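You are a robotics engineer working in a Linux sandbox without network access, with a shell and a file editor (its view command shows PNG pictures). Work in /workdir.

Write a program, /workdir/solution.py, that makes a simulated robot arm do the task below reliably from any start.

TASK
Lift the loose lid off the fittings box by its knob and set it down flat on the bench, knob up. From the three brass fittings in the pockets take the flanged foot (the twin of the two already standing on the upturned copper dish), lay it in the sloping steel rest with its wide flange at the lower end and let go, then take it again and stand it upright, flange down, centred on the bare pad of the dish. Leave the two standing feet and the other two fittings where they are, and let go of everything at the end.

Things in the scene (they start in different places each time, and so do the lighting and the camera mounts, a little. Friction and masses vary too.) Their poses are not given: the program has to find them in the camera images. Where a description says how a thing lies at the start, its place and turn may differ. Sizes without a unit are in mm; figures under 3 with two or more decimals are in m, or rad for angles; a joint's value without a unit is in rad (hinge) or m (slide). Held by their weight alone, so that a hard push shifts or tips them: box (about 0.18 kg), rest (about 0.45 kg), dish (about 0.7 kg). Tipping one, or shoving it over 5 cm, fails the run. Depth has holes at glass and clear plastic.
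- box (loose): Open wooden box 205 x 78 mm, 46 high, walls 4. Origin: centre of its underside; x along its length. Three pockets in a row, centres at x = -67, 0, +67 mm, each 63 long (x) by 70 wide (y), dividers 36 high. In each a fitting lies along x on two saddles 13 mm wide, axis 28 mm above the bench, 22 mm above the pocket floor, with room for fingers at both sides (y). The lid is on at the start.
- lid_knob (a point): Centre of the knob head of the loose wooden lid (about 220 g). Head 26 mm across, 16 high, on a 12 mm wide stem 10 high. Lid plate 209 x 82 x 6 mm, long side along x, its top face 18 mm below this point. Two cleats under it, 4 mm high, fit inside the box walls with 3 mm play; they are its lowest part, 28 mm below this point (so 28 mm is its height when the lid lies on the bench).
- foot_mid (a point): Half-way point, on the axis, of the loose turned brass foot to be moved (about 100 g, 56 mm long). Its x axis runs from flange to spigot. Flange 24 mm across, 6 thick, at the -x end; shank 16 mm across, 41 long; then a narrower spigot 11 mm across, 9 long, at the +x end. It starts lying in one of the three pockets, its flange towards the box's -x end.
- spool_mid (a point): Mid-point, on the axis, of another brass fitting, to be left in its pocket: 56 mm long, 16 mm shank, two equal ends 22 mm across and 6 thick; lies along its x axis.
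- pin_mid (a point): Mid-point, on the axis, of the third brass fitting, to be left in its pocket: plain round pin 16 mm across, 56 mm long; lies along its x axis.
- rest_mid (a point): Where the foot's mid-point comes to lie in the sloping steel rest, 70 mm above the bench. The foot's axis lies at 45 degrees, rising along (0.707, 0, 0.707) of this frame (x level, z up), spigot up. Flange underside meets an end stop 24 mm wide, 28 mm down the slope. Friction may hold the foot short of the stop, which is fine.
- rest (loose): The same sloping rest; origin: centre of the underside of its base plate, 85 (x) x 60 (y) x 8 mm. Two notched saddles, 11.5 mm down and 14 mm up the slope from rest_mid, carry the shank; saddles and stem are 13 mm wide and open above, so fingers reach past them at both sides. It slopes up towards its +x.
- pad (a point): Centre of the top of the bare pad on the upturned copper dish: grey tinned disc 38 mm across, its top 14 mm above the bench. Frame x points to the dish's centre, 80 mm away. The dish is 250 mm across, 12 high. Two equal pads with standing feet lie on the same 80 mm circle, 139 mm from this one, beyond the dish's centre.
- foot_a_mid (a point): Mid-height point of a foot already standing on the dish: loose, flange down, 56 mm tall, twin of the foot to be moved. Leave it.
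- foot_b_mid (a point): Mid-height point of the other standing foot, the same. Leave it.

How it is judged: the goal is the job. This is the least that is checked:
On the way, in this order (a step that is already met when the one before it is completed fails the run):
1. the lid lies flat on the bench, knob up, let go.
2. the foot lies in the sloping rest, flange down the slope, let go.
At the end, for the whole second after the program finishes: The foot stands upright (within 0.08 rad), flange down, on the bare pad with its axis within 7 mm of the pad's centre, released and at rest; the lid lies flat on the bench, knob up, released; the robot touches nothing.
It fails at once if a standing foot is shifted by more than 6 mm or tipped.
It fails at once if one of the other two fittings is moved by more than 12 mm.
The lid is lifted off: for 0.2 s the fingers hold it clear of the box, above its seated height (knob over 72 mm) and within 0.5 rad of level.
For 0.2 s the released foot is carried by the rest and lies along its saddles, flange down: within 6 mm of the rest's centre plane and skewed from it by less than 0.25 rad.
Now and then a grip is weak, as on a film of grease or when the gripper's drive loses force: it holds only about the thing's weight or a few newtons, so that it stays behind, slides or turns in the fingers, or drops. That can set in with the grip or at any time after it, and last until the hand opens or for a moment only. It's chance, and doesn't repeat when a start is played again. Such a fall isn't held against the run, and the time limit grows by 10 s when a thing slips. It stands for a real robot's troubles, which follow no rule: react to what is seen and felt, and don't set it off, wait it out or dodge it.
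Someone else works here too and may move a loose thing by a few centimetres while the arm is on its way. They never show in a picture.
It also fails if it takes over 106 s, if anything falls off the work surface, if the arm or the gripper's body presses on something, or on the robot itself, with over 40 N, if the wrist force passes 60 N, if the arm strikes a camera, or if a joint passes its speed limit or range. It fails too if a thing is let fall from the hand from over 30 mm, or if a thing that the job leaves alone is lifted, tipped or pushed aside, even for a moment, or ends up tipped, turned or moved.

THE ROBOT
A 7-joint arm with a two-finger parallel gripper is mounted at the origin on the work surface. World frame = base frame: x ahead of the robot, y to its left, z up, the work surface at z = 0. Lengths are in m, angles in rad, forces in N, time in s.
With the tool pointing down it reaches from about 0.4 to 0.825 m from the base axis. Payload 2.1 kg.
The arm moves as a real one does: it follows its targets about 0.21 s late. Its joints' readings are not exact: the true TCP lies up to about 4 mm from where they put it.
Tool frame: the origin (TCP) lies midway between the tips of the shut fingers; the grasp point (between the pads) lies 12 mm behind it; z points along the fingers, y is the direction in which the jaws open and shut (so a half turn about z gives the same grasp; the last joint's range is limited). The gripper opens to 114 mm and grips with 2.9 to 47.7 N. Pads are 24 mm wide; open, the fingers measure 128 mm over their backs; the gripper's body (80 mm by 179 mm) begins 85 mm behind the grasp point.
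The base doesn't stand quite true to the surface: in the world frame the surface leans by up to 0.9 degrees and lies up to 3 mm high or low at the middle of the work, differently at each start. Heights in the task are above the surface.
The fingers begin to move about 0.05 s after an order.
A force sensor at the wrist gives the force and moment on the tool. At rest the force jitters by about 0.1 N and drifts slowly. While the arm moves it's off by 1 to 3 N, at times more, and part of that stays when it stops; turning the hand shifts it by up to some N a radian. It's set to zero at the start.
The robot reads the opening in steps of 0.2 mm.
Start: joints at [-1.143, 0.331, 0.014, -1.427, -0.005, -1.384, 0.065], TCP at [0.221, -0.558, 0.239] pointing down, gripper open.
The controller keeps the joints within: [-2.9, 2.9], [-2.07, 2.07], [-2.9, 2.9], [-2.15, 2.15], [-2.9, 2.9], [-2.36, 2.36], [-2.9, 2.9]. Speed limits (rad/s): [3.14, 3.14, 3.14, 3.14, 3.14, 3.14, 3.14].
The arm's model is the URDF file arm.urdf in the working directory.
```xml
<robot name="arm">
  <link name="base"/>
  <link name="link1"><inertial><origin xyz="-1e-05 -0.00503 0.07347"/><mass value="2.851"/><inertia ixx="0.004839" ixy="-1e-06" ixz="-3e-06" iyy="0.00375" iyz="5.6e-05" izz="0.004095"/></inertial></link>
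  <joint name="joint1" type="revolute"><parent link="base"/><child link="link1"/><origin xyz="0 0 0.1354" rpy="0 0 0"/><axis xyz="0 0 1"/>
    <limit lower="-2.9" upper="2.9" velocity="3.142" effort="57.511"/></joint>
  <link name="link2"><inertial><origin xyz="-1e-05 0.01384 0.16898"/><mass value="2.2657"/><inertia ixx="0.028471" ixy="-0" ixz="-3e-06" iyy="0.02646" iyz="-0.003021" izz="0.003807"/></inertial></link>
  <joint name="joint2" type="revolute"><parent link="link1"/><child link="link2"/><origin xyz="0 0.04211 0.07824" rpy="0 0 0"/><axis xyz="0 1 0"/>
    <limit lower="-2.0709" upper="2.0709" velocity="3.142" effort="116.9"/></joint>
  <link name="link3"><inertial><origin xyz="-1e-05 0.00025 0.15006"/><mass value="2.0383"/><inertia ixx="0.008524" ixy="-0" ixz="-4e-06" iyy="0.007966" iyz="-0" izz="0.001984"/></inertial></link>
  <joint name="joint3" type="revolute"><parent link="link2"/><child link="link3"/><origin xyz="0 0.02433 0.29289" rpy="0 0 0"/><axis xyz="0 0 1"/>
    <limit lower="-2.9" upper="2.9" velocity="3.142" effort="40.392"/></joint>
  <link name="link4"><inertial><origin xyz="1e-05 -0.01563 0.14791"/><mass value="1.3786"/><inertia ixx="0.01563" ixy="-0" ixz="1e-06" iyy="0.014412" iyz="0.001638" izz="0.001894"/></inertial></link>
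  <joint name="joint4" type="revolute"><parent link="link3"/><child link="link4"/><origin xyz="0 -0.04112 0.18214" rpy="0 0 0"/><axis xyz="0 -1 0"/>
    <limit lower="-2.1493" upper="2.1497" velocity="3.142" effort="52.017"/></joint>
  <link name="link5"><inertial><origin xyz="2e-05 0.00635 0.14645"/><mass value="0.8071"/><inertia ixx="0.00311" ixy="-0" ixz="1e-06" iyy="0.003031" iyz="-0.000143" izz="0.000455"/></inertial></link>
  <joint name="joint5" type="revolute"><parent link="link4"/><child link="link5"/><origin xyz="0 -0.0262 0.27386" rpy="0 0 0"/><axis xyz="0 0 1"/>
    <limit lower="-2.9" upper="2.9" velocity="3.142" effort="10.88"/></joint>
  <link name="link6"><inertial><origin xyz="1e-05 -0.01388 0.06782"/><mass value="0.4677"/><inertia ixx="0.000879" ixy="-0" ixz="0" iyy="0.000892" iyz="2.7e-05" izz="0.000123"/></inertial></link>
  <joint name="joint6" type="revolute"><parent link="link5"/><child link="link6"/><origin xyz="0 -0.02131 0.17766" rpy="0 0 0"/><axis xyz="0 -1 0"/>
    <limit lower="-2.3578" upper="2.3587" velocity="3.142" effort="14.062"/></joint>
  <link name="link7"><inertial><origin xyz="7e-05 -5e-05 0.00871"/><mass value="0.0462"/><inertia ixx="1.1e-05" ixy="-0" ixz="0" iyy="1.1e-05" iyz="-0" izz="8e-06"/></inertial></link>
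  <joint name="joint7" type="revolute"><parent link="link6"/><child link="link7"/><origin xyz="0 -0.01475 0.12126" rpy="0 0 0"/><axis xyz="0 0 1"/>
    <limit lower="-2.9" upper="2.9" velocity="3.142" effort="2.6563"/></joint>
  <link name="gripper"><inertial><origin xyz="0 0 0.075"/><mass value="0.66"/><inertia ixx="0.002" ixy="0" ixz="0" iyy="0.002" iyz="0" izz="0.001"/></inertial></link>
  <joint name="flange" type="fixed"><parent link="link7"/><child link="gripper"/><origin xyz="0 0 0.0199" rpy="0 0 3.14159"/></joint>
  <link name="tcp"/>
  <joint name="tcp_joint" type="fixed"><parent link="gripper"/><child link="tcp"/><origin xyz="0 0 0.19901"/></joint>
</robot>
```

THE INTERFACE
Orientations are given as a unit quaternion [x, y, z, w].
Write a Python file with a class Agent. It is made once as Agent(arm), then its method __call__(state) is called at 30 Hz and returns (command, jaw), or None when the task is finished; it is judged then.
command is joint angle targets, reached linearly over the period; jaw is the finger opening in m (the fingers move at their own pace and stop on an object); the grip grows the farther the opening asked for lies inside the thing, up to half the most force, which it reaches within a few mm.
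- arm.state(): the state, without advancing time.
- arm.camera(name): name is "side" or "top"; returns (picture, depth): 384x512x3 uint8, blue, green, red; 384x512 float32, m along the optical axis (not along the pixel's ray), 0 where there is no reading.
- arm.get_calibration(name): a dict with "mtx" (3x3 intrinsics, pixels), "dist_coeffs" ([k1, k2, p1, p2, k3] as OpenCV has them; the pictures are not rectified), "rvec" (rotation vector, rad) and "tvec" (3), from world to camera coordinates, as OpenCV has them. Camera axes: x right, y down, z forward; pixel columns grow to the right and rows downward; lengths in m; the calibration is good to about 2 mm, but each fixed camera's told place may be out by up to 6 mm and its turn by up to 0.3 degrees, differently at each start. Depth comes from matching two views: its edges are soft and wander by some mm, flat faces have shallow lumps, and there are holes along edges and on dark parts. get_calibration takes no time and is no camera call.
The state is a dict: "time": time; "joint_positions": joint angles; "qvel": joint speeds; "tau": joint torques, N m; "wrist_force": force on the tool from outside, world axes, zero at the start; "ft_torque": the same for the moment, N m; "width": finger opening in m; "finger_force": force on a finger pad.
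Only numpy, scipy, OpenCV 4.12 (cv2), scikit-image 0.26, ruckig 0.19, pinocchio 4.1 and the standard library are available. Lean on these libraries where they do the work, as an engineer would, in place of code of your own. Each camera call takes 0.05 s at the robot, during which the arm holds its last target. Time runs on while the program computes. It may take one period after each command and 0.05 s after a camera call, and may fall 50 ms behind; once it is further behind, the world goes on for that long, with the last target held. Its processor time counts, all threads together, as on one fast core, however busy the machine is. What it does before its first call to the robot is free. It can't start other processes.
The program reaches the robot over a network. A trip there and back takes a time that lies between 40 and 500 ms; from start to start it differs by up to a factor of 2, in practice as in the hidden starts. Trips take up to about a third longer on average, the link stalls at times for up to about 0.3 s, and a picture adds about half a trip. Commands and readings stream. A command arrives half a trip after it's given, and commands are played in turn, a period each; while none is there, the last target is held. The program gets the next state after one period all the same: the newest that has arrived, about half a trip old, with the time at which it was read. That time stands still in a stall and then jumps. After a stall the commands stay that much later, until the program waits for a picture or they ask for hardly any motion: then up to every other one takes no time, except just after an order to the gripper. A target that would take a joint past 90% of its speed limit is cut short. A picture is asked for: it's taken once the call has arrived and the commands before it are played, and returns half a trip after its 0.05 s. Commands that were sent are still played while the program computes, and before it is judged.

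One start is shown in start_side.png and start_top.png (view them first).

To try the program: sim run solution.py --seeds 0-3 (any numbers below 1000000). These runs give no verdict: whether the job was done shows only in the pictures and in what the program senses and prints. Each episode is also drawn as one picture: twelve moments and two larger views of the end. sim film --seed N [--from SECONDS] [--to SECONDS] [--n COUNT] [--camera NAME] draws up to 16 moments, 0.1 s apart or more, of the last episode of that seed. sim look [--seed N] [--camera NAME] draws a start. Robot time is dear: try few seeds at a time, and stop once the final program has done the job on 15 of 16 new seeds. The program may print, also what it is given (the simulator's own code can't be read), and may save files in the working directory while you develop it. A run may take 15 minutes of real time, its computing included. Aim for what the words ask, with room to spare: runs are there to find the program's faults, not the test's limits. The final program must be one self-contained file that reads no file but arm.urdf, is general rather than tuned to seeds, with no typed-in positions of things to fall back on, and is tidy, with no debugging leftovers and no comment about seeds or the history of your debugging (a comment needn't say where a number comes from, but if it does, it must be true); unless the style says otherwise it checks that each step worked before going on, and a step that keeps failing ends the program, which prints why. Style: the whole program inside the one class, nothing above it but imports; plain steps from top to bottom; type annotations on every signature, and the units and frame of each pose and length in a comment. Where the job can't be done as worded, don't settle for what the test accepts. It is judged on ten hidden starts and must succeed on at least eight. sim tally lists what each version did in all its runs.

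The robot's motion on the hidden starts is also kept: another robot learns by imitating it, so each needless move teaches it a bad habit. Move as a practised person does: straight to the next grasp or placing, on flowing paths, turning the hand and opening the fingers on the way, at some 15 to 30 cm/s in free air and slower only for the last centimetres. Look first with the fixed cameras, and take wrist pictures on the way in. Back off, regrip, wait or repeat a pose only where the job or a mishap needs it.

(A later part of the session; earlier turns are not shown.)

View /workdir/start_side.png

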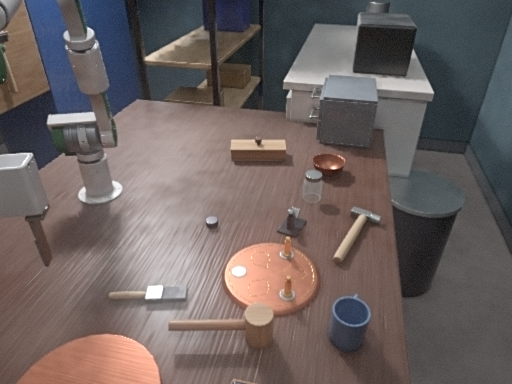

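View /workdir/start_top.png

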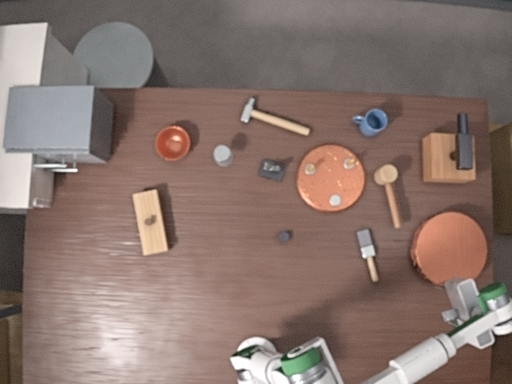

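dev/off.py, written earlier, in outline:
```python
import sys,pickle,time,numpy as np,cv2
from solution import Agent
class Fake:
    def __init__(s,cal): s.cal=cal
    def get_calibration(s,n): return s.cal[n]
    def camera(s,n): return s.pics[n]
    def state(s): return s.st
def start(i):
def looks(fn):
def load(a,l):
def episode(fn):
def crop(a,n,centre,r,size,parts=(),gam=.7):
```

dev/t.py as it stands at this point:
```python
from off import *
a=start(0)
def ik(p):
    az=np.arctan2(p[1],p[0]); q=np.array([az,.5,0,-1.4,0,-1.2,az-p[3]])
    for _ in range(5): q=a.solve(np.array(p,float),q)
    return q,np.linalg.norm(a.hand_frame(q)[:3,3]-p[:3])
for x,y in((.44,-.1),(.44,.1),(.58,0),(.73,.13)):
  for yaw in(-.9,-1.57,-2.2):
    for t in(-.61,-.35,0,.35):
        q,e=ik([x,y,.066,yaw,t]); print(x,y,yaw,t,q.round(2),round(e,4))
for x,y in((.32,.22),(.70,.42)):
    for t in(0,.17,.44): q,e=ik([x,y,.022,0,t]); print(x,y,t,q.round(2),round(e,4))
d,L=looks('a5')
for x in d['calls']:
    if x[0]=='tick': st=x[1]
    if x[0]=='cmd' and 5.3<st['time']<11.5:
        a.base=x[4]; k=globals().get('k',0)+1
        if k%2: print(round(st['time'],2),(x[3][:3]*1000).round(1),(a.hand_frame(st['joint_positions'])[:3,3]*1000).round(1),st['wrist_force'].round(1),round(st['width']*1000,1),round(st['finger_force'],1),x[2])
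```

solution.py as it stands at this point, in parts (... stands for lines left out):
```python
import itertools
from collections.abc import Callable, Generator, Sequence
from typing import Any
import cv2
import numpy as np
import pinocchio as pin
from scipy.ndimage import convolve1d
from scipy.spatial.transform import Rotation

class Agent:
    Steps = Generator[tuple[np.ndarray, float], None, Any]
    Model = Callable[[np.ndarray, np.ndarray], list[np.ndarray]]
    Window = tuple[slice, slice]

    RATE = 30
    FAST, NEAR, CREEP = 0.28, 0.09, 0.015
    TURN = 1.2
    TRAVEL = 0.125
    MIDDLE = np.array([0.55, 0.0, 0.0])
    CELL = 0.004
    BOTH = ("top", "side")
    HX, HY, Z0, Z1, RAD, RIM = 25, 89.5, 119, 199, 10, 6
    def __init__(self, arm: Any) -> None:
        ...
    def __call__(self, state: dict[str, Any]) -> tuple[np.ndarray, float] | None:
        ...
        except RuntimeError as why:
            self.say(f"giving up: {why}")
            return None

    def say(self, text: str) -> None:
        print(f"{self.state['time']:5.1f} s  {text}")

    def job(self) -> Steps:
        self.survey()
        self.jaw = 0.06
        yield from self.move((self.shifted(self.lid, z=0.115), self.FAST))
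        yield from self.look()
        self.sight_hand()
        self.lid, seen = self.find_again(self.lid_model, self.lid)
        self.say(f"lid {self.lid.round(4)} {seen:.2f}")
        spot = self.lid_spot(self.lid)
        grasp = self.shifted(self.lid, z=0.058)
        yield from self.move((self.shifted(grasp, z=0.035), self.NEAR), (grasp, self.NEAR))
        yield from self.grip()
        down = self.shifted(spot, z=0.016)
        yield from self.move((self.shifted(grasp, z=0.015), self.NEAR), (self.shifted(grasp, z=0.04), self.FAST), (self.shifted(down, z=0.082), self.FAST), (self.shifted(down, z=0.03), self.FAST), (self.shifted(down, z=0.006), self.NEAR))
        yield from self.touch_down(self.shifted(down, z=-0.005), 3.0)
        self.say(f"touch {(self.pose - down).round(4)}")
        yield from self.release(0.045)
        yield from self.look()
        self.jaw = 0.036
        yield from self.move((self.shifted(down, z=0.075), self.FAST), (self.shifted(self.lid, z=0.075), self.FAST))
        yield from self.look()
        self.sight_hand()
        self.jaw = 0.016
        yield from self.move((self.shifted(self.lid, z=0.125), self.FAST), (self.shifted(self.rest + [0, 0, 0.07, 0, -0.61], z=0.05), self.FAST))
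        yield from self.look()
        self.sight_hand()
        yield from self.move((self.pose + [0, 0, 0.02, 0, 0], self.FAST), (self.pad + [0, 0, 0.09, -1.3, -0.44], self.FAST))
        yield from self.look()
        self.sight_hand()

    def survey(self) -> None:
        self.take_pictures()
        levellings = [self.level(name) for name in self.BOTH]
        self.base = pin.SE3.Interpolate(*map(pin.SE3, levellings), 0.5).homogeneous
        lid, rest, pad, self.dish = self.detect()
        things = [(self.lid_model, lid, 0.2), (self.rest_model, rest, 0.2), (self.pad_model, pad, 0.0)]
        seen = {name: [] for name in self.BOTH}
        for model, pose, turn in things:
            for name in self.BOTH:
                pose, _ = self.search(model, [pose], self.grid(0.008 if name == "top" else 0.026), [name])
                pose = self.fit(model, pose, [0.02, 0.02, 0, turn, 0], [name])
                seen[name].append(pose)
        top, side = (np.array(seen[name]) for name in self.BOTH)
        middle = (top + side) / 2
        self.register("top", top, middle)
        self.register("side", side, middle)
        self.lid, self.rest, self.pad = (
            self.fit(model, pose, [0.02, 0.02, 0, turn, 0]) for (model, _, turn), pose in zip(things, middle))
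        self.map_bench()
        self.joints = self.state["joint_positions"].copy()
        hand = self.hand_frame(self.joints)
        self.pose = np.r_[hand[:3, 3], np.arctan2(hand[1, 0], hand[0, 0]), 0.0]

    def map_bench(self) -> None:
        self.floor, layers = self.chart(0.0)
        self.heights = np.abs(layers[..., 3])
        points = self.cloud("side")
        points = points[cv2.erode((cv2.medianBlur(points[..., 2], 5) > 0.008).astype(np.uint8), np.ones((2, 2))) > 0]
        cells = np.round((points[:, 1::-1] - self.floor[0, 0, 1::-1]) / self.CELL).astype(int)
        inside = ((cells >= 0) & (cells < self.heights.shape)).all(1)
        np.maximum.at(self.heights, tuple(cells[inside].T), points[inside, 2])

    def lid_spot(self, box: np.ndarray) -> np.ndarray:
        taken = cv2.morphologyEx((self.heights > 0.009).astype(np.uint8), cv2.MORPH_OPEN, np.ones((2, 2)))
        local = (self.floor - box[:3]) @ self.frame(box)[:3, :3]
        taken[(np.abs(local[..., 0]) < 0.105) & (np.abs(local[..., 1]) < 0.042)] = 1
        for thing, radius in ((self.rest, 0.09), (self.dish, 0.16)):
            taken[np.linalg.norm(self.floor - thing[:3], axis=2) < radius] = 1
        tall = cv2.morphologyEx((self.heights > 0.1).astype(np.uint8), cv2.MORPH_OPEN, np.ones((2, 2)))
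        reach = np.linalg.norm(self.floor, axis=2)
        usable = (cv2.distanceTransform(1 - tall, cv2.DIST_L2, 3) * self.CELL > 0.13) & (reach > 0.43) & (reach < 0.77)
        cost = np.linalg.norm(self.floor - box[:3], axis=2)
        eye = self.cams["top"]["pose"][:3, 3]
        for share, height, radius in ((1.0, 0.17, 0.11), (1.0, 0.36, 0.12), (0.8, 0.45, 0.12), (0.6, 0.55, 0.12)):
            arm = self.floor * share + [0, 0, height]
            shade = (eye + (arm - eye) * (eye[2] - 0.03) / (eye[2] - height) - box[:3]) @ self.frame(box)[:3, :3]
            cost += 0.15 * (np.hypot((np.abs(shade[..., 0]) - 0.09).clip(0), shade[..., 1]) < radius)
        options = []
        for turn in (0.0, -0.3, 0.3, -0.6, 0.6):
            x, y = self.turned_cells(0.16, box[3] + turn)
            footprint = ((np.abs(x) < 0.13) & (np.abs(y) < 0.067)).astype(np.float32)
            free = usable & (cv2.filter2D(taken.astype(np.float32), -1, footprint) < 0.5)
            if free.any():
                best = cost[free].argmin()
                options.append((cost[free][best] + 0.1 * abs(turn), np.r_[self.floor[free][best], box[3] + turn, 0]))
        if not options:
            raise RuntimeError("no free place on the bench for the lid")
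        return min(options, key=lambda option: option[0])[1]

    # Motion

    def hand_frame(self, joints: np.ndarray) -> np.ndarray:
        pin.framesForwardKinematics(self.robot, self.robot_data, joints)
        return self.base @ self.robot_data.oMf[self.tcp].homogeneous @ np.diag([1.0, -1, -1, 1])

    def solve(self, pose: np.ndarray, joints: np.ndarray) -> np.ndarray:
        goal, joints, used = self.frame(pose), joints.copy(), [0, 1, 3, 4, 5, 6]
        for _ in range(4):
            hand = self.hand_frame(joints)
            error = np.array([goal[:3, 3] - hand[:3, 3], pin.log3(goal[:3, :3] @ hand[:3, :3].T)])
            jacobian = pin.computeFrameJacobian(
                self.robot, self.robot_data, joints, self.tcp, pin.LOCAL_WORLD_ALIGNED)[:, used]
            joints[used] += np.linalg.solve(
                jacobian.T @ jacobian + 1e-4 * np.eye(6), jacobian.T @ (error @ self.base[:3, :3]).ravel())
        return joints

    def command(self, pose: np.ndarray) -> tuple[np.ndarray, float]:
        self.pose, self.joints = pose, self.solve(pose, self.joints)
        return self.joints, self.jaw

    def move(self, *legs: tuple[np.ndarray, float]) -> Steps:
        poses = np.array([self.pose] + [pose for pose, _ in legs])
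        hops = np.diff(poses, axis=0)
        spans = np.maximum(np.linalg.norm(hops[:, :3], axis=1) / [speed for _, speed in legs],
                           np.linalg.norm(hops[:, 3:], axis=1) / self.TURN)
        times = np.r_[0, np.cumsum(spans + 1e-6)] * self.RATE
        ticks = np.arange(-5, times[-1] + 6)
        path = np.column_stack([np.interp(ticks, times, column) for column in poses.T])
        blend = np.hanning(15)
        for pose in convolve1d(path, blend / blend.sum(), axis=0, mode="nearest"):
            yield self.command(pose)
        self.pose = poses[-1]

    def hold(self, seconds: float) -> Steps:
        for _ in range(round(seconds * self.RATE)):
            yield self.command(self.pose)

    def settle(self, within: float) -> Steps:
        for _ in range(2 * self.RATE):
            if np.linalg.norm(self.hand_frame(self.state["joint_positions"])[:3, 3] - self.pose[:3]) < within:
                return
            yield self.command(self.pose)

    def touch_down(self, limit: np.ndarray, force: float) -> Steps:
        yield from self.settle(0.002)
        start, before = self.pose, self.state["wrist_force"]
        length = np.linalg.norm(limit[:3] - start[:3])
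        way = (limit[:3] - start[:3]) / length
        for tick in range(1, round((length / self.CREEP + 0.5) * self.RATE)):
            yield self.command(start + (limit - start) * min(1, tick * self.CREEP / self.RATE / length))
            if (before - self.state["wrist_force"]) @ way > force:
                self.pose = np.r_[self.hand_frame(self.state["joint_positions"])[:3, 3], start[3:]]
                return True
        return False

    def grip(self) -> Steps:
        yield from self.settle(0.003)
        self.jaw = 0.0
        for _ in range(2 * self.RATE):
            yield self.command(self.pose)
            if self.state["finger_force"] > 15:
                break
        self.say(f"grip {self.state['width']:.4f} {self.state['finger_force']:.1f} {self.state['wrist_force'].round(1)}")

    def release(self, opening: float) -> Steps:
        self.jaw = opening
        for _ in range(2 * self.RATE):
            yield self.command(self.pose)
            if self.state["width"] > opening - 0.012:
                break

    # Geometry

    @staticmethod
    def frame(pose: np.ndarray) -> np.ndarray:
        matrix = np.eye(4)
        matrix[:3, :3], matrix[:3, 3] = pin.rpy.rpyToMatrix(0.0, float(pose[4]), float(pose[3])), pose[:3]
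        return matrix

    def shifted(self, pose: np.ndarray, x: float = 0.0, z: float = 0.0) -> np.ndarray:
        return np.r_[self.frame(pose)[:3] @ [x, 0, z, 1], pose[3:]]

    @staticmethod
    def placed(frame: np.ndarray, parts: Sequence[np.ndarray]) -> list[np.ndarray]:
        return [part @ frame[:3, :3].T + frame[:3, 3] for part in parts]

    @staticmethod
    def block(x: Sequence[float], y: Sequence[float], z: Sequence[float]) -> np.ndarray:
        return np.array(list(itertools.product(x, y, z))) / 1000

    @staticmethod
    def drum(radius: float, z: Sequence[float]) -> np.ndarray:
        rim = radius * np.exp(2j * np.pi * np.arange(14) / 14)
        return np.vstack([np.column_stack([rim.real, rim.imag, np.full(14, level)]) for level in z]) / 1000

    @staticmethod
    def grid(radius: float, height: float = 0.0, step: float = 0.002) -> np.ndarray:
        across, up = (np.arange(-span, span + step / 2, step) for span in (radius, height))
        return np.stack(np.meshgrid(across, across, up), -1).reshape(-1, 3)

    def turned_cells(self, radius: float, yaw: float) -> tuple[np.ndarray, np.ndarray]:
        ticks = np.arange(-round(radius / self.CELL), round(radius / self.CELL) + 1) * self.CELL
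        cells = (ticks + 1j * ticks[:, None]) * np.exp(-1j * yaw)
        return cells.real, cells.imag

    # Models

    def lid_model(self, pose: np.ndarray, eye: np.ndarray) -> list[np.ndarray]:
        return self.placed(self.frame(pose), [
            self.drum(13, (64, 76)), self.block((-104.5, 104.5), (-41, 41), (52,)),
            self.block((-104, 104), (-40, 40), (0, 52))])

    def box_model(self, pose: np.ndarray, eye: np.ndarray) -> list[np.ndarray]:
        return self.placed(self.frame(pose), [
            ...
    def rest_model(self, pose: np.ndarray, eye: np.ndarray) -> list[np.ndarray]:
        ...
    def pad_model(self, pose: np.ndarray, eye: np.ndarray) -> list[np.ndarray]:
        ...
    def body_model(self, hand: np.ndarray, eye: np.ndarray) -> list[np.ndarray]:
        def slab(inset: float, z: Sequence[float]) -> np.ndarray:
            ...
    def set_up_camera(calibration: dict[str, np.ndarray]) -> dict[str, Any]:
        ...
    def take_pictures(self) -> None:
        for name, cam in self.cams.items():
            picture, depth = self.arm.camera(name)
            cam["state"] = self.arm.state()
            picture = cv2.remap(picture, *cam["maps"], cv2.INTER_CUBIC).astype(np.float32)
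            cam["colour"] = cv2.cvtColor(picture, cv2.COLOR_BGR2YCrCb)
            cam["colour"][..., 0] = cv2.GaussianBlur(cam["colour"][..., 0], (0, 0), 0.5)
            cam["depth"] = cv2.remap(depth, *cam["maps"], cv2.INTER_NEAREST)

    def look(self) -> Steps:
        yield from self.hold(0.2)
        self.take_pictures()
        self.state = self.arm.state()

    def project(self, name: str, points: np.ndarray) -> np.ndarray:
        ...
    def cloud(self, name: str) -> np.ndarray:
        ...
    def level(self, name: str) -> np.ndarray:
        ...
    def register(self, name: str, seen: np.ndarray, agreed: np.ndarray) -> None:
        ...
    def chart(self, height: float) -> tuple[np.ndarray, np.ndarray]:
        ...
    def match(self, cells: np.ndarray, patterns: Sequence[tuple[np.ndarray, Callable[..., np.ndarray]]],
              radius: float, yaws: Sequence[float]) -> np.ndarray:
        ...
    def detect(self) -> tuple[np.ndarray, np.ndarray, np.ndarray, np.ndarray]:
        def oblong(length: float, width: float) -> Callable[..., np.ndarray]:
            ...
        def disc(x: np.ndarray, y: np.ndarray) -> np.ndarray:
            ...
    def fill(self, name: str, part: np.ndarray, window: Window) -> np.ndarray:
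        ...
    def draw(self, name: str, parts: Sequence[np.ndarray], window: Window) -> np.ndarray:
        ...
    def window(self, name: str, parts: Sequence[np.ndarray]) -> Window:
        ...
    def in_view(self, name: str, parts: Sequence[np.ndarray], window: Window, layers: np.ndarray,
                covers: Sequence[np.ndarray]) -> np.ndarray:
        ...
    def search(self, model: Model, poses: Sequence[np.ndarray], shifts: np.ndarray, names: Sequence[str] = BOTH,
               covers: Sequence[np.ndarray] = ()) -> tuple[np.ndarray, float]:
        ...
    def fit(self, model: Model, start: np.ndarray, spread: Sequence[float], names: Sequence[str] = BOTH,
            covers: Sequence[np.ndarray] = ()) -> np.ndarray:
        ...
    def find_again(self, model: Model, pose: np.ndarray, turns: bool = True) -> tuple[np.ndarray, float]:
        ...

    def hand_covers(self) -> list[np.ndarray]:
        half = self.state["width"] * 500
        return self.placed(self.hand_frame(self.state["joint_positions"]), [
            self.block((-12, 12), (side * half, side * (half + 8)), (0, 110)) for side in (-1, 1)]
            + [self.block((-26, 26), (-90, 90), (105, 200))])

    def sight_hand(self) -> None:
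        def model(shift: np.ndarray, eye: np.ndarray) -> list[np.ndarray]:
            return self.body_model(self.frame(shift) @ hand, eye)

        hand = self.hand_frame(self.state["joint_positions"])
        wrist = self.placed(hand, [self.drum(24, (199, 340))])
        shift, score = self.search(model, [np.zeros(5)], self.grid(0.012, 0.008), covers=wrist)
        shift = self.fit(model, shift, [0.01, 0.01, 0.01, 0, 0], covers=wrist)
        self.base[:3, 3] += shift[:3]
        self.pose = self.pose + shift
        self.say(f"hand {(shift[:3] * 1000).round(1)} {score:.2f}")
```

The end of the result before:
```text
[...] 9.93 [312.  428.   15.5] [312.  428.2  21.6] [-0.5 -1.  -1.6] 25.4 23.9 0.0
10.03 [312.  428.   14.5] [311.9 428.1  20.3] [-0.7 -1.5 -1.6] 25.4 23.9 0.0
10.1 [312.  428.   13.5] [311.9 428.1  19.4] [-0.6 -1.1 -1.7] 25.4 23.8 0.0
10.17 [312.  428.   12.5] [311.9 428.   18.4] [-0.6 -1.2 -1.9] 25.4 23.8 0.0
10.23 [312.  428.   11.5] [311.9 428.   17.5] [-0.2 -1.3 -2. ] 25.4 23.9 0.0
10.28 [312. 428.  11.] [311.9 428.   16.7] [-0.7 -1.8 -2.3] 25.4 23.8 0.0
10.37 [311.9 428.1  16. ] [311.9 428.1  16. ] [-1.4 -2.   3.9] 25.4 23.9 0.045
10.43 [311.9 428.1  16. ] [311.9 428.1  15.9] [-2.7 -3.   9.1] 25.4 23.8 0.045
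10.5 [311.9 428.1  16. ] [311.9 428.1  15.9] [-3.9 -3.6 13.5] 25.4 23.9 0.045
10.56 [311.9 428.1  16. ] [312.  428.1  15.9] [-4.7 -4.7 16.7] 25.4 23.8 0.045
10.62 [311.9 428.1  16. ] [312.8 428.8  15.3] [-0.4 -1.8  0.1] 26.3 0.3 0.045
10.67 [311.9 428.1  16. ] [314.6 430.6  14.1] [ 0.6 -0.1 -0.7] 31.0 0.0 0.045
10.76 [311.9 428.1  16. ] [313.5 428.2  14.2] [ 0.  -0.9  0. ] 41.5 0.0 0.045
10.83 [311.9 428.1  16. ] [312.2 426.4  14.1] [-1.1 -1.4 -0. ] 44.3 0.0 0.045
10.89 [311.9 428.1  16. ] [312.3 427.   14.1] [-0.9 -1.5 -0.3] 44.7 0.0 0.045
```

```bash
cd /workdir; export OMP_NUM_THREADS=1; python - <<'E'
t=open('solution.py').read()
a=t.index("    def job(self)"); b=t.index("    def survey(self)")
t=t[:a]+'''    def job(self) -> Steps:
        self.survey()
        yield from self.remove_lid()
        foot = yield from self.take_from_box()
        foot = yield from self.lay_in_rest()
        yield from self.take_from_rest(foot)
        yield from self.stand_on_pad()

    def remove_lid(self) -> Steps:
        self.jaw = 0.055
        yield from self.move((self.knob_grasp(self.lid) + [0, 0, 0.055, 0, 0], self.FAST))
        yield from self.look()
        self.sight_hand(0.012)
        self.lid, seen = self.find_again(self.lid_model, self.lid)
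        self.box = self.lid
        self.say(f"lid {self.lid.round(4)} {seen:.2f}")
        spot = self.lid_spot(self.lid)
        grasp = self.knob_grasp(self.lid)
        yield from self.move((self.raised(grasp, 0.03), self.BRISK), (grasp, self.NEAR))
        yield from self.grip()
        down = np.r_[spot[:2], grasp[2] - 0.042, grasp[3] + spot[3] - self.lid[3], 0]
        yield from self.move(*self.lift_off(grasp, 0.04), (self.raised(down, 0.075), self.FAST),
                             (self.raised(down, 0.025), self.FAST), *self.last_bit(down, self.raised(down, 1)))
        yield from self.release(0.045)

    def knob_grasp(self, lid: np.ndarray) -> np.ndarray:
        return lid + [0, 0, 0.058, -np.pi / 2, 0]

    def take_from_box(self) -> Steps:
        if self.shading(self.pose[:3], self.box):
            view = np.r_[self.box[:2] + [-0.03, 0.13], 0.1, self.pose[3], 0]
            yield from self.move((np.r_[self.pose[:2], 0.09, self.pose[3:]], self.FAST), (view, self.FAST))
        yield from self.look()
        self.sight_hand(0.005, 0.5)
        before = self.box
        self.box, seen = self.find_again(self.box_model, self.box)
        self.say(f"box {((self.box - before) * 1000).round(1)} {seen:.2f}")
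        guesses = self.rank_pockets()
        self.say(f"pockets {[(round(g[0], 2), g[1], g[2]) for g in guesses[:3]]}")
        _, offset, turn = guesses[0]
        foot = self.shifted(self.box, offset, 0.028) + [0, 0, 0, turn, 0]
        self.held = self.choose_hold(foot, self.rest_place(), (0.17, 0.3, 0.44, 0.0), -0.002, 0.006)
        grasp = self.hand_for(foot)
        self.jaw = 0.036
        legs = [(np.r_[self.pose[:2], 0.08, self.pose[3:]], self.FAST)] if self.pose[2] < 0.07 else []
        yield from self.move(*legs, (self.raised(grasp, 0.05), self.FAST))
        yield from self.look()
        box, seen = self.find_again(self.box_model, self.box)
        self.say(f"box again {((box - self.box) * 1000).round(1)} {seen:.2f}")
        yield from self.move((grasp, self.NEAR))
        yield from self.grip()

    def rest_place(self) -> np.ndarray:
        return self.shifted(self.rest + [0, 0, 0.07, 0, -np.pi / 4], x=0.003)

    def lay_in_rest(self) -> Steps:
        hover = self.hand_for(self.raised(self.shifted(self.rest_place(), z=0.03), 0.022))
        yield from self.move(*self.lift_off(self.pose, self.TRAVEL - self.pose[2]), (hover, self.FAST))
        yield from self.look()
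        self.sight_hand(0.006)
        before = self.rest
        self.rest, seen = self.find_again(self.rest_model, self.rest)
        self.say(f"rest {((self.rest - before) * 1000).round(1)} {seen:.2f}")
        foot = self.rest_place()
        place, above = self.hand_for(self.shifted(foot, z=0.001)), self.hand_for(self.shifted(foot, z=0.025))
        yield from self.move((above, self.BRISK), *self.last_bit(place, above))
        yield from self.release(0.04)
        yield from self.look()
        return self.shifted(foot, x=-0.002)

    def take_from_rest(self, foot: np.ndarray) -> Steps:
        self.held = self.choose_hold(foot, None, (1.13, 0.96, 0.79, 1.3), 0.0, 0.012)
        yield from self.move((self.hand_for(foot), self.NEAR))
        yield from self.grip()

    def pad_place(self) -> np.ndarray:
        toward = self.cams["side"]["pose"][:3, 3] - self.pad[:3]
        yaw = np.arctan2(toward[1], toward[0])
        places = [np.r_[self.pad[:2], 0.042, yaw + turn, -np.pi / 2] for turn in (-0.25, -0.6, -0.95, -1.3, 0.1)]
        return max(places, key=lambda place: min(self.slack(self.hand_for(place)), 0.15))

    def stand_on_pad(self) -> Steps:
        start = self.pose
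        away = self.shifted(self.rest_place(), z=0.9) - self.rest_place() + [0, 0, 0.2, 0, 0]
        hover = self.hand_for(self.raised(self.pad_place(), 0.04))
        yield from self.move((start + away * 0.004, self.CREEP), (start + away * 0.02, self.NEAR),
                             (self.raised(start + away * 0.02, 0.045), self.FAST),
                             (np.r_[(0.25 * start + 0.75 * hover)[:2], 0.13, hover[3:]], self.FAST), (hover, self.FAST))
        yield from self.look()
        self.sight_hand(0.006)
        before = self.pad
        self.pad, seen = self.find_again(self.pad_model, self.pad, False)
        self.say(f"pad {((self.pad - before) * 1000).round(1)} {seen:.2f}")
        place = self.hand_for(self.pad_place())
        yield from self.move((self.raised(place, 0.022), self.BRISK), *self.last_bit(place, self.raised(place, 1)))
        yield from self.release(0.045)
        yield from self.move((self.shifted(place, z=0.02), self.NEAR), (self.shifted(place, z=0.07), self.FAST))
        yield from self.look()

    def raised(self, pose: np.ndarray, height: float) -> np.ndarray:
        return pose + [0, 0, height, 0, 0]

    def lift_off(self, pose: np.ndarray, height: float) -> list[tuple[np.ndarray, float]]:
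        return [(self.raised(pose, 0.003), self.CREEP), (self.raised(pose, 0.018), self.NEAR),
                (self.raised(pose, height), self.FAST)]

    def last_bit(self, place: np.ndarray, above: np.ndarray) -> list[tuple[np.ndarray, float]]:
        back = (above - place) / np.linalg.norm((above - place)[:3])
        return [(place + 0.006 * back, self.NEAR), (place, self.CREEP)]

    def hand_for(self, foot: np.ndarray, held: np.ndarray | None = None) -> np.ndarray:
        held = self.held if held is None else held
        options = [(foot[3], foot[4] - held[4]), (foot[3] + np.pi, np.pi - foot[4] - held[4])]
        yaw, pitch = min(options, key=lambda option: round(abs(self.wrapped(option[1])), 6))
        azimuth = np.arctan2(foot[1], foot[0])
        hand = np.r_[foot[:3], azimuth + self.wrapped(yaw - azimuth), self.wrapped(pitch)]
        return self.shifted(hand, -held[0], -held[2])

    @staticmethod
    def wrapped(angle: float) -> float:
        return (angle + np.pi) % (2 * np.pi) - np.pi

    def choose_hold(self, foot: np.ndarray, goal: np.ndarray | None, leans: Sequence[float], along: float,
                    depth: float) -> np.ndarray:
        def room(held: np.ndarray) -> float:
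            hands = [self.hand_for(pose, held) for pose in (foot, goal) if pose is not None]
            return min(0.12, *(self.slack(self.raised(hand, up)) for hand in hands for up in (0, 0.05)))

        holds = [self.shifted(np.array([0, 0, depth, 0, pitch]), x=-along)
                 for lean in leans for pitch in (-lean, np.pi + lean)]
        holds.sort(key=lambda held: abs(self.hand_for(foot, held)[3] - self.pose[3]) > 2.2)
        return max(holds, key=room)

    def slack(self, pose: np.ndarray) -> float:
        azimuth = np.arctan2(pose[1], pose[0])
        joints = np.array([azimuth, 0.5, 0, -1.4, 0, -1.2, azimuth - pose[3]])
        for _ in range(3):
            joints = self.solve(pose, joints)
        miss = np.linalg.norm(self.hand_frame(joints)[:3, 3] - pose[:3])
        return min(*(self.robot.upperPositionLimit - np.abs(joints)), -0.35 - joints[3], -0.3 - joints[5]) - 10 * miss

    def shading(self, hand: np.ndarray, box: np.ndarray) -> np.ndarray:
        eye, count = self.cams["top"]["pose"][:3, 3], 0
        for share, height, radius in ((1.0, 0.17, 0.08), (1.0, 0.36, 0.12), (0.8, 0.45, 0.12), (0.6, 0.55, 0.12)):
            arm = hand * [share, share, 0] + [0, 0, height]
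            shade = (eye + (arm - eye) * (eye[2] - 0.03) / (eye[2] - height) - box[:3]) @ self.frame(box)[:3, :3]
            count = count + (np.hypot((np.abs(shade[..., 0]) - 0.09).clip(0), shade[..., 1]) < radius)
        return count

    def rank_pockets(self) -> list[tuple[float, float, float]]:
        offsets = (-0.067, 0.0, 0.067)
        costs = [self.shape_misfits(self.shifted(self.box, offset, 0.028)) for offset in offsets]
        return sorted(
            (min(costs[pocket][way] + costs[spool][2] + costs[pin_][3]
                 for spool, pin_ in itertools.permutations({0, 1, 2} - {pocket})), offsets[pocket], way * np.pi)
            for pocket in range(3) for way in (0, 1))

    def shape_misfits(self, middle: np.ndarray) -> list[float]:
        def tents(values: np.ndarray, span: float, count: int) -> np.ndarray:
            knots = np.linspace(-span, span, count)
            return (1 - np.abs(values[..., None] - knots) / (knots[1] - knots[0])).clip(0)

        def as_pixels(layers: np.ndarray) -> np.ndarray:
            small = cv2.resize(layers.astype(np.float32), grey.shape[::-1], interpolation=cv2.INTER_AREA)
            return cv2.GaussianBlur(small, (0, 0), 0.7)[used]

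        cam, frame = self.cams["top"], self.frame(middle)
        window = self.window("top", self.placed(frame, [self.block((-28, 28), (-12, 12), (0,))]))
        grey = cam["grey"][window].clip(5) / 100
        eye = (cam["pose"][:3, 3] - middle[:3]) @ frame[:3, :3] * 1000
        rays = cv2.resize(cam["rays"][window], None, fx=3, fy=3) @ cam["pose"][:3, :3].T @ frame[:3, :3]
        lean_x, lean_y = rays[..., 0] / rays[..., 2], rays[..., 1] / rays[..., 2]
        x, y = eye[0] - eye[2] * lean_x, (eye[1] - eye[2] * lean_y) / np.hypot(1, lean_y)
        top_x = x + 8 * lean_x
        used = ((np.abs(top_x) < 30) & (np.abs(y) < 18))[1::3, 1::3]
        along, across = x[1::3, 1::3][used], y[1::3, 1::3][used]
        light, weight = grey[used] ** 2.2, grey[used] ** -1.2
        floor = (tents(along, 30, 3)[:, :, None] * tents(across, 20, 3)[:, None]).reshape(len(light), -1)
        walls, shadow = as_pixels(np.dstack([top_x < -31.5, top_x > 31.5])), tents(along, 30, 4)
        misfits = []
        for shape in self.FITTINGS:
            side = np.full(x.shape, 9.0)
            for radius, low, high in sorted(shape):
                hit_x = x + lean_x * np.sqrt((radius ** 2 - y ** 2).clip(0))
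                hit = (np.abs(y) < radius) & (hit_x > low) & (hit_x < high)
                side[hit] = y[hit] / radius
            strips = as_pixels(tents(side, 1, 5) * (np.abs(side) < 1)[..., None])
            behind, gain = np.c_[floor * (1 - strips.sum(1))[:, None], walls], np.ones(len(light))
            for _ in range(3):
                design = np.c_[strips * gain[:, None], behind] * weight[:, None]
                brass = strips @ np.linalg.lstsq(design, light * weight, rcond=1e-4)[0][:5]
                design = np.r_[np.c_[shadow * brass[:, None], behind] * weight[:, None], 0.5 * np.eye(4, 15)]
                target = np.r_[(light - brass) * weight, np.zeros(4)]
                terms = np.linalg.lstsq(design, target, rcond=1e-4)[0]
                gain = 1 + shadow @ terms[:4]
            misfits.append(float(np.log(np.mean((target - design @ terms) ** 2))))
        return misfits

'''+t[b:]
t=t.replace("    FAST, NEAR, CREEP = 0.28, 0.09, 0.015","""    FAST, BRISK, NEAR, CREEP = 0.28, 0.16, 0.08, 0.025
    FOOT = ((12, -28, -22), (8, -22, 19), (5.5, 19, 28))
    FITTINGS = (FOOT, ((5.5, -28, -19), (8, -19, 22), (12, 22, 28)), ((11, -28, -22), (8, -22, 22), (11, 22, 28)), ((8, -28, 28),))""")
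a=t.index("        eye = self.cams[\"top\"][\"pose\"][:3, 3]\n        for share"); b=t.index("        options = []\n        for turn in (0.0")
t=t[:a]+"        cost += 0.15 * self.shading(self.floor, box)\n"+t[b:]
t=t.replace("""            cam["colour"][..., 0] = cv2.GaussianBlur(cam["colour"][..., 0], (0, 0), 0.5)""","""            cam["grey"] = cam["colour"][..., 0].copy()
            cam["colour"][..., 0] = cv2.GaussianBlur(cam["grey"], (0, 0), 0.5)""")
t=t.replace("""        self.jaw = opening
""","""        yield from self.settle(0.001)
        self.say(f"release {self.state['wrist_force'].round(1)}")
        self.jaw = opening
""")
t=t.replace("yield from self.hold(0.2)\n        self.take","yield from self.hold(0.3)\n        self.take")
a=t.index("    def sight_hand")
t=t[:a]+'''    def sight_hand(self, within: float, trust: float = 1.0) -> None:
        def model(shift: np.ndarray, eye: np.ndarray) -> list[np.ndarray]:
            return self.body_model(self.frame(shift) @ hands[tuple(eye)], eye)

        hands = {tuple(cam["pose"][:3, 3]): self.hand_frame(cam["state"]["joint_positions"]) for cam in self.cams.values()}
        wrist = self.placed(self.hand_frame(self.state["joint_positions"]), [self.drum(24, (199, 340))])
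        shift, score = self.search(model, [np.zeros(5)], self.grid(within, within * 2 / 3, within / 6), covers=wrist)
        shift = self.fit(model, shift, [0.01, 0.01, 0.01, 0, 0], covers=wrist)
        self.base[:3, 3] += trust * shift[:3]
        self.pose = self.pose + trust * shift
        self.say(f"hand {(shift[:3] * 1000).round(1)} {score:.2f}")
'''
t=t.replace("self.heights = np.abs(layers[..., 3])","self.heights = np.abs(cv2.blur(layers[..., 3], (3, 3))) - 0.003")
t=t.replace("(cv2.medianBlur(points[..., 2], 5) > 0.008)","(cv2.medianBlur(points[..., 2], 5) > 0.009)")
open('solution.py','w').write(t)
E
cat > dev/t.py <<'E'
from off import *
ims=[]
for i in range(20):
    a=start(i); a.survey(); sp=a.lid_spot(a.lid); a.box=a.lid; r=[]
    for off in(-.067,.067):
        a.pose=a.knob_grasp(sp); t=time.process_time()
        foot=a.shifted(a.box,off,.028); a.held=a.choose_hold(foot,a.rest_place(),(0.17, 0.3, 0.44, 0.0), -0.002, 0.006); r+=[a.hand_for(foot)[3:],a.hand_for(a.rest_place())[3:],round(a.slack(a.hand_for(a.rest_place())),2)]; t=time.process_time()-t
    a.pose=a.hand_for(a.rest_place()); a.held=a.choose_hold(a.rest_place(),None,(1.13, 0.96, 0.79, 1.3), 0.0, 0.012); p=a.hand_for(a.pad_place())
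    print(i,(sp-a.lid)[[0,1,3]],a.shading(sp[:3],a.box),*r,a.hand_for(a.rest_place())[3:],p[3:],round(a.slack(p),2),round(t,3))
    if i in(3,5,18,19): ims.append(cv2.resize(cv2.applyColorMap((a.heights*8000).clip(0,255).astype(np.uint8),cv2.COLORMAP_TURBO)*(a.heights>.009)[...,None].astype(np.uint8),None,fx=2,fy=2))
sheet(ims,4)
E
python dev/t.py
```

View /workdir/pics/v.png

```text
0 [0.    0.132 0.   ] 0 [-0.045  0.17 ] [-2.053 -0.615] 0.37 [-0.045  0.17 ] [-2.053 -0.615] 0.37 [-2.053  0.345] [-1.707 -0.441] 0.2 0.01
1 [0.    0.135 0.   ] 0 [-0.106  0.17 ] [-1.127 -0.615] 0.47 [-0.106  0.17 ] [-1.127 -0.615] 0.47 [-1.127  0.345] [-1.393 -0.441] 0.19 0.01
2 [-0.025  0.143  0.   ] 0 [-0.14  0.17] [-1.915 -0.615] 0.53 [-0.14  0.17] [-1.915 -0.615] 0.53 [-1.915  0.345] [-1.638 -0.441] 0.55 0.009
3 [-0.028  0.132  0.   ] 0 [0.021 0.17 ] [-0.932 -0.615] 0.28 [0.021 0.17 ] [-0.932 -0.615] 0.28 [-0.932  0.345] [-2.416 -0.441] 0.23 0.01
4 [-0.023  0.147  0.   ] 0 [-0.137  0.17 ] [-1.332 -0.615] 0.47 [-0.137  0.17 ] [-1.332 -0.615] 0.47 [-1.332  0.345] [-1.445 -0.441] 0.16 0.009
5 [-0.     0.138  0.   ] 0 [-0.041  0.17 ] [-1.908 -0.615] 0.48 [-0.041  0.17 ] [-1.908 -0.615] 0.48 [-1.908  0.345] [-1.586 -0.441] 0.45 0.01
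6 [0.    0.137 0.   ] 0 [-0.322  0.17 ] [-1.698 -0.615] 0.62 [-0.322  0.17 ] [-1.698 -0.615] 0.62 [-1.698  0.345] [-1.734 -0.441] 0.22 0.01
7 [0.001 0.134 0.   ] 0 [-0.101  0.17 ] [-1.561 -0.615] 0.54 [-0.101  0.17 ] [-1.561 -0.615] 0.54 [-1.561  0.345] [-1.545 -0.441] 0.16 0.01
8 [0.    0.136 0.   ] 0 [0.087 0.17 ] [-1.456 -0.615] 0.3 [0.087 0.17 ] [-1.456 -0.615] 0.3 [-1.456  0.345] [-1.44  -0.441] 0.25 0.01
9 [-0.018  0.133  0.   ] 0 [-0.221  0.17 ] [-1.681 -0.615] 0.61 [-0.221  0.17 ] [-1.681 -0.615] 0.61 [-1.681  0.345] [-2.124 -0.441] 0.25 0.01
10 [-0.097  0.151  0.   ] 0 [-0.114  0.17 ] [-1.291 -0.615] 0.4 [-0.114  0.17 ] [-1.291 -0.615] 0.4 [-1.291  0.345] [-2.129 -0.441] 0.18 0.01
11 [0.041 0.123 0.   ] 0 [-0.405  0.17 ] [-1.359 -0.615] 0.12 [-0.405  0.17 ] [-1.359 -0.615] 0.12 [-1.359  0.345] [-2.429 -0.441] 0.16 0.01
12 [-0.066  0.156  0.   ] 0 [-0.172  0.17 ] [-1.421 -0.615] 0.58 [-0.172  0.17 ] [-1.421 -0.615] 0.58 [-1.421  0.345] [-1.706 -0.441] 0.58 0.01
13 [0.044 0.123 0.   ] 0 [-0.288  0.17 ] [-1.187 -0.615] 0.72 [-0.288  0.17 ] [-1.187 -0.615] 0.72 [-1.187  0.345] [-1.822 -0.441] 0.22 0.01
14 [-0.057  0.13   0.   ] 0 [0.106 0.17 ] [-1.494 -0.615] 0.36 [0.106 0.17 ] [-1.494 -0.615] 0.36 [-1.494  0.345] [-1.593 -0.441] 0.28 0.01
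15 [0.017 0.138 0.   ] 0 [-0.061  0.17 ] [-1.609 -0.615] 0.61 [-0.061  0.17 ] [-1.609 -0.615] 0.61 [-1.609  0.345] [-1.619 -0.441] 0.42 0.01
16 [-0.001  0.137  0.   ] 0 [-0.09  0.17] [-1.003 -0.615] 0.26 [-0.09  0.17] [-1.003 -0.615] 0.26 [-1.003  0.345] [-1.578 -0.441] 0.41 0.01
17 [0.001 0.133 0.   ] 0 [-0.003  0.17 ] [-2.103 -0.615] 0.32 [-0.003  0.17 ] [-2.103 -0.615] 0.32 [-2.103  0.175] [-2.039 -0.611] 0.28 0.01
18 [-0.023  0.134  0.   ] 0 [0.066 0.17 ] [-1.859 -0.615] 0.48 [0.066 0.17 ] [-1.859 -0.615] 0.48 [-1.859  0.345] [-1.492 -0.441] 0.25 0.01
19 [0.04  0.133 0.   ] 0 [-0.269  0.17 ] [-1.964 -0.615] 0.29 [-0.269  0.17 ] [-1.964 -0.615] 0.29 [-1.964  0.005] [-1.588 -0.781] 0.32 0.01
```

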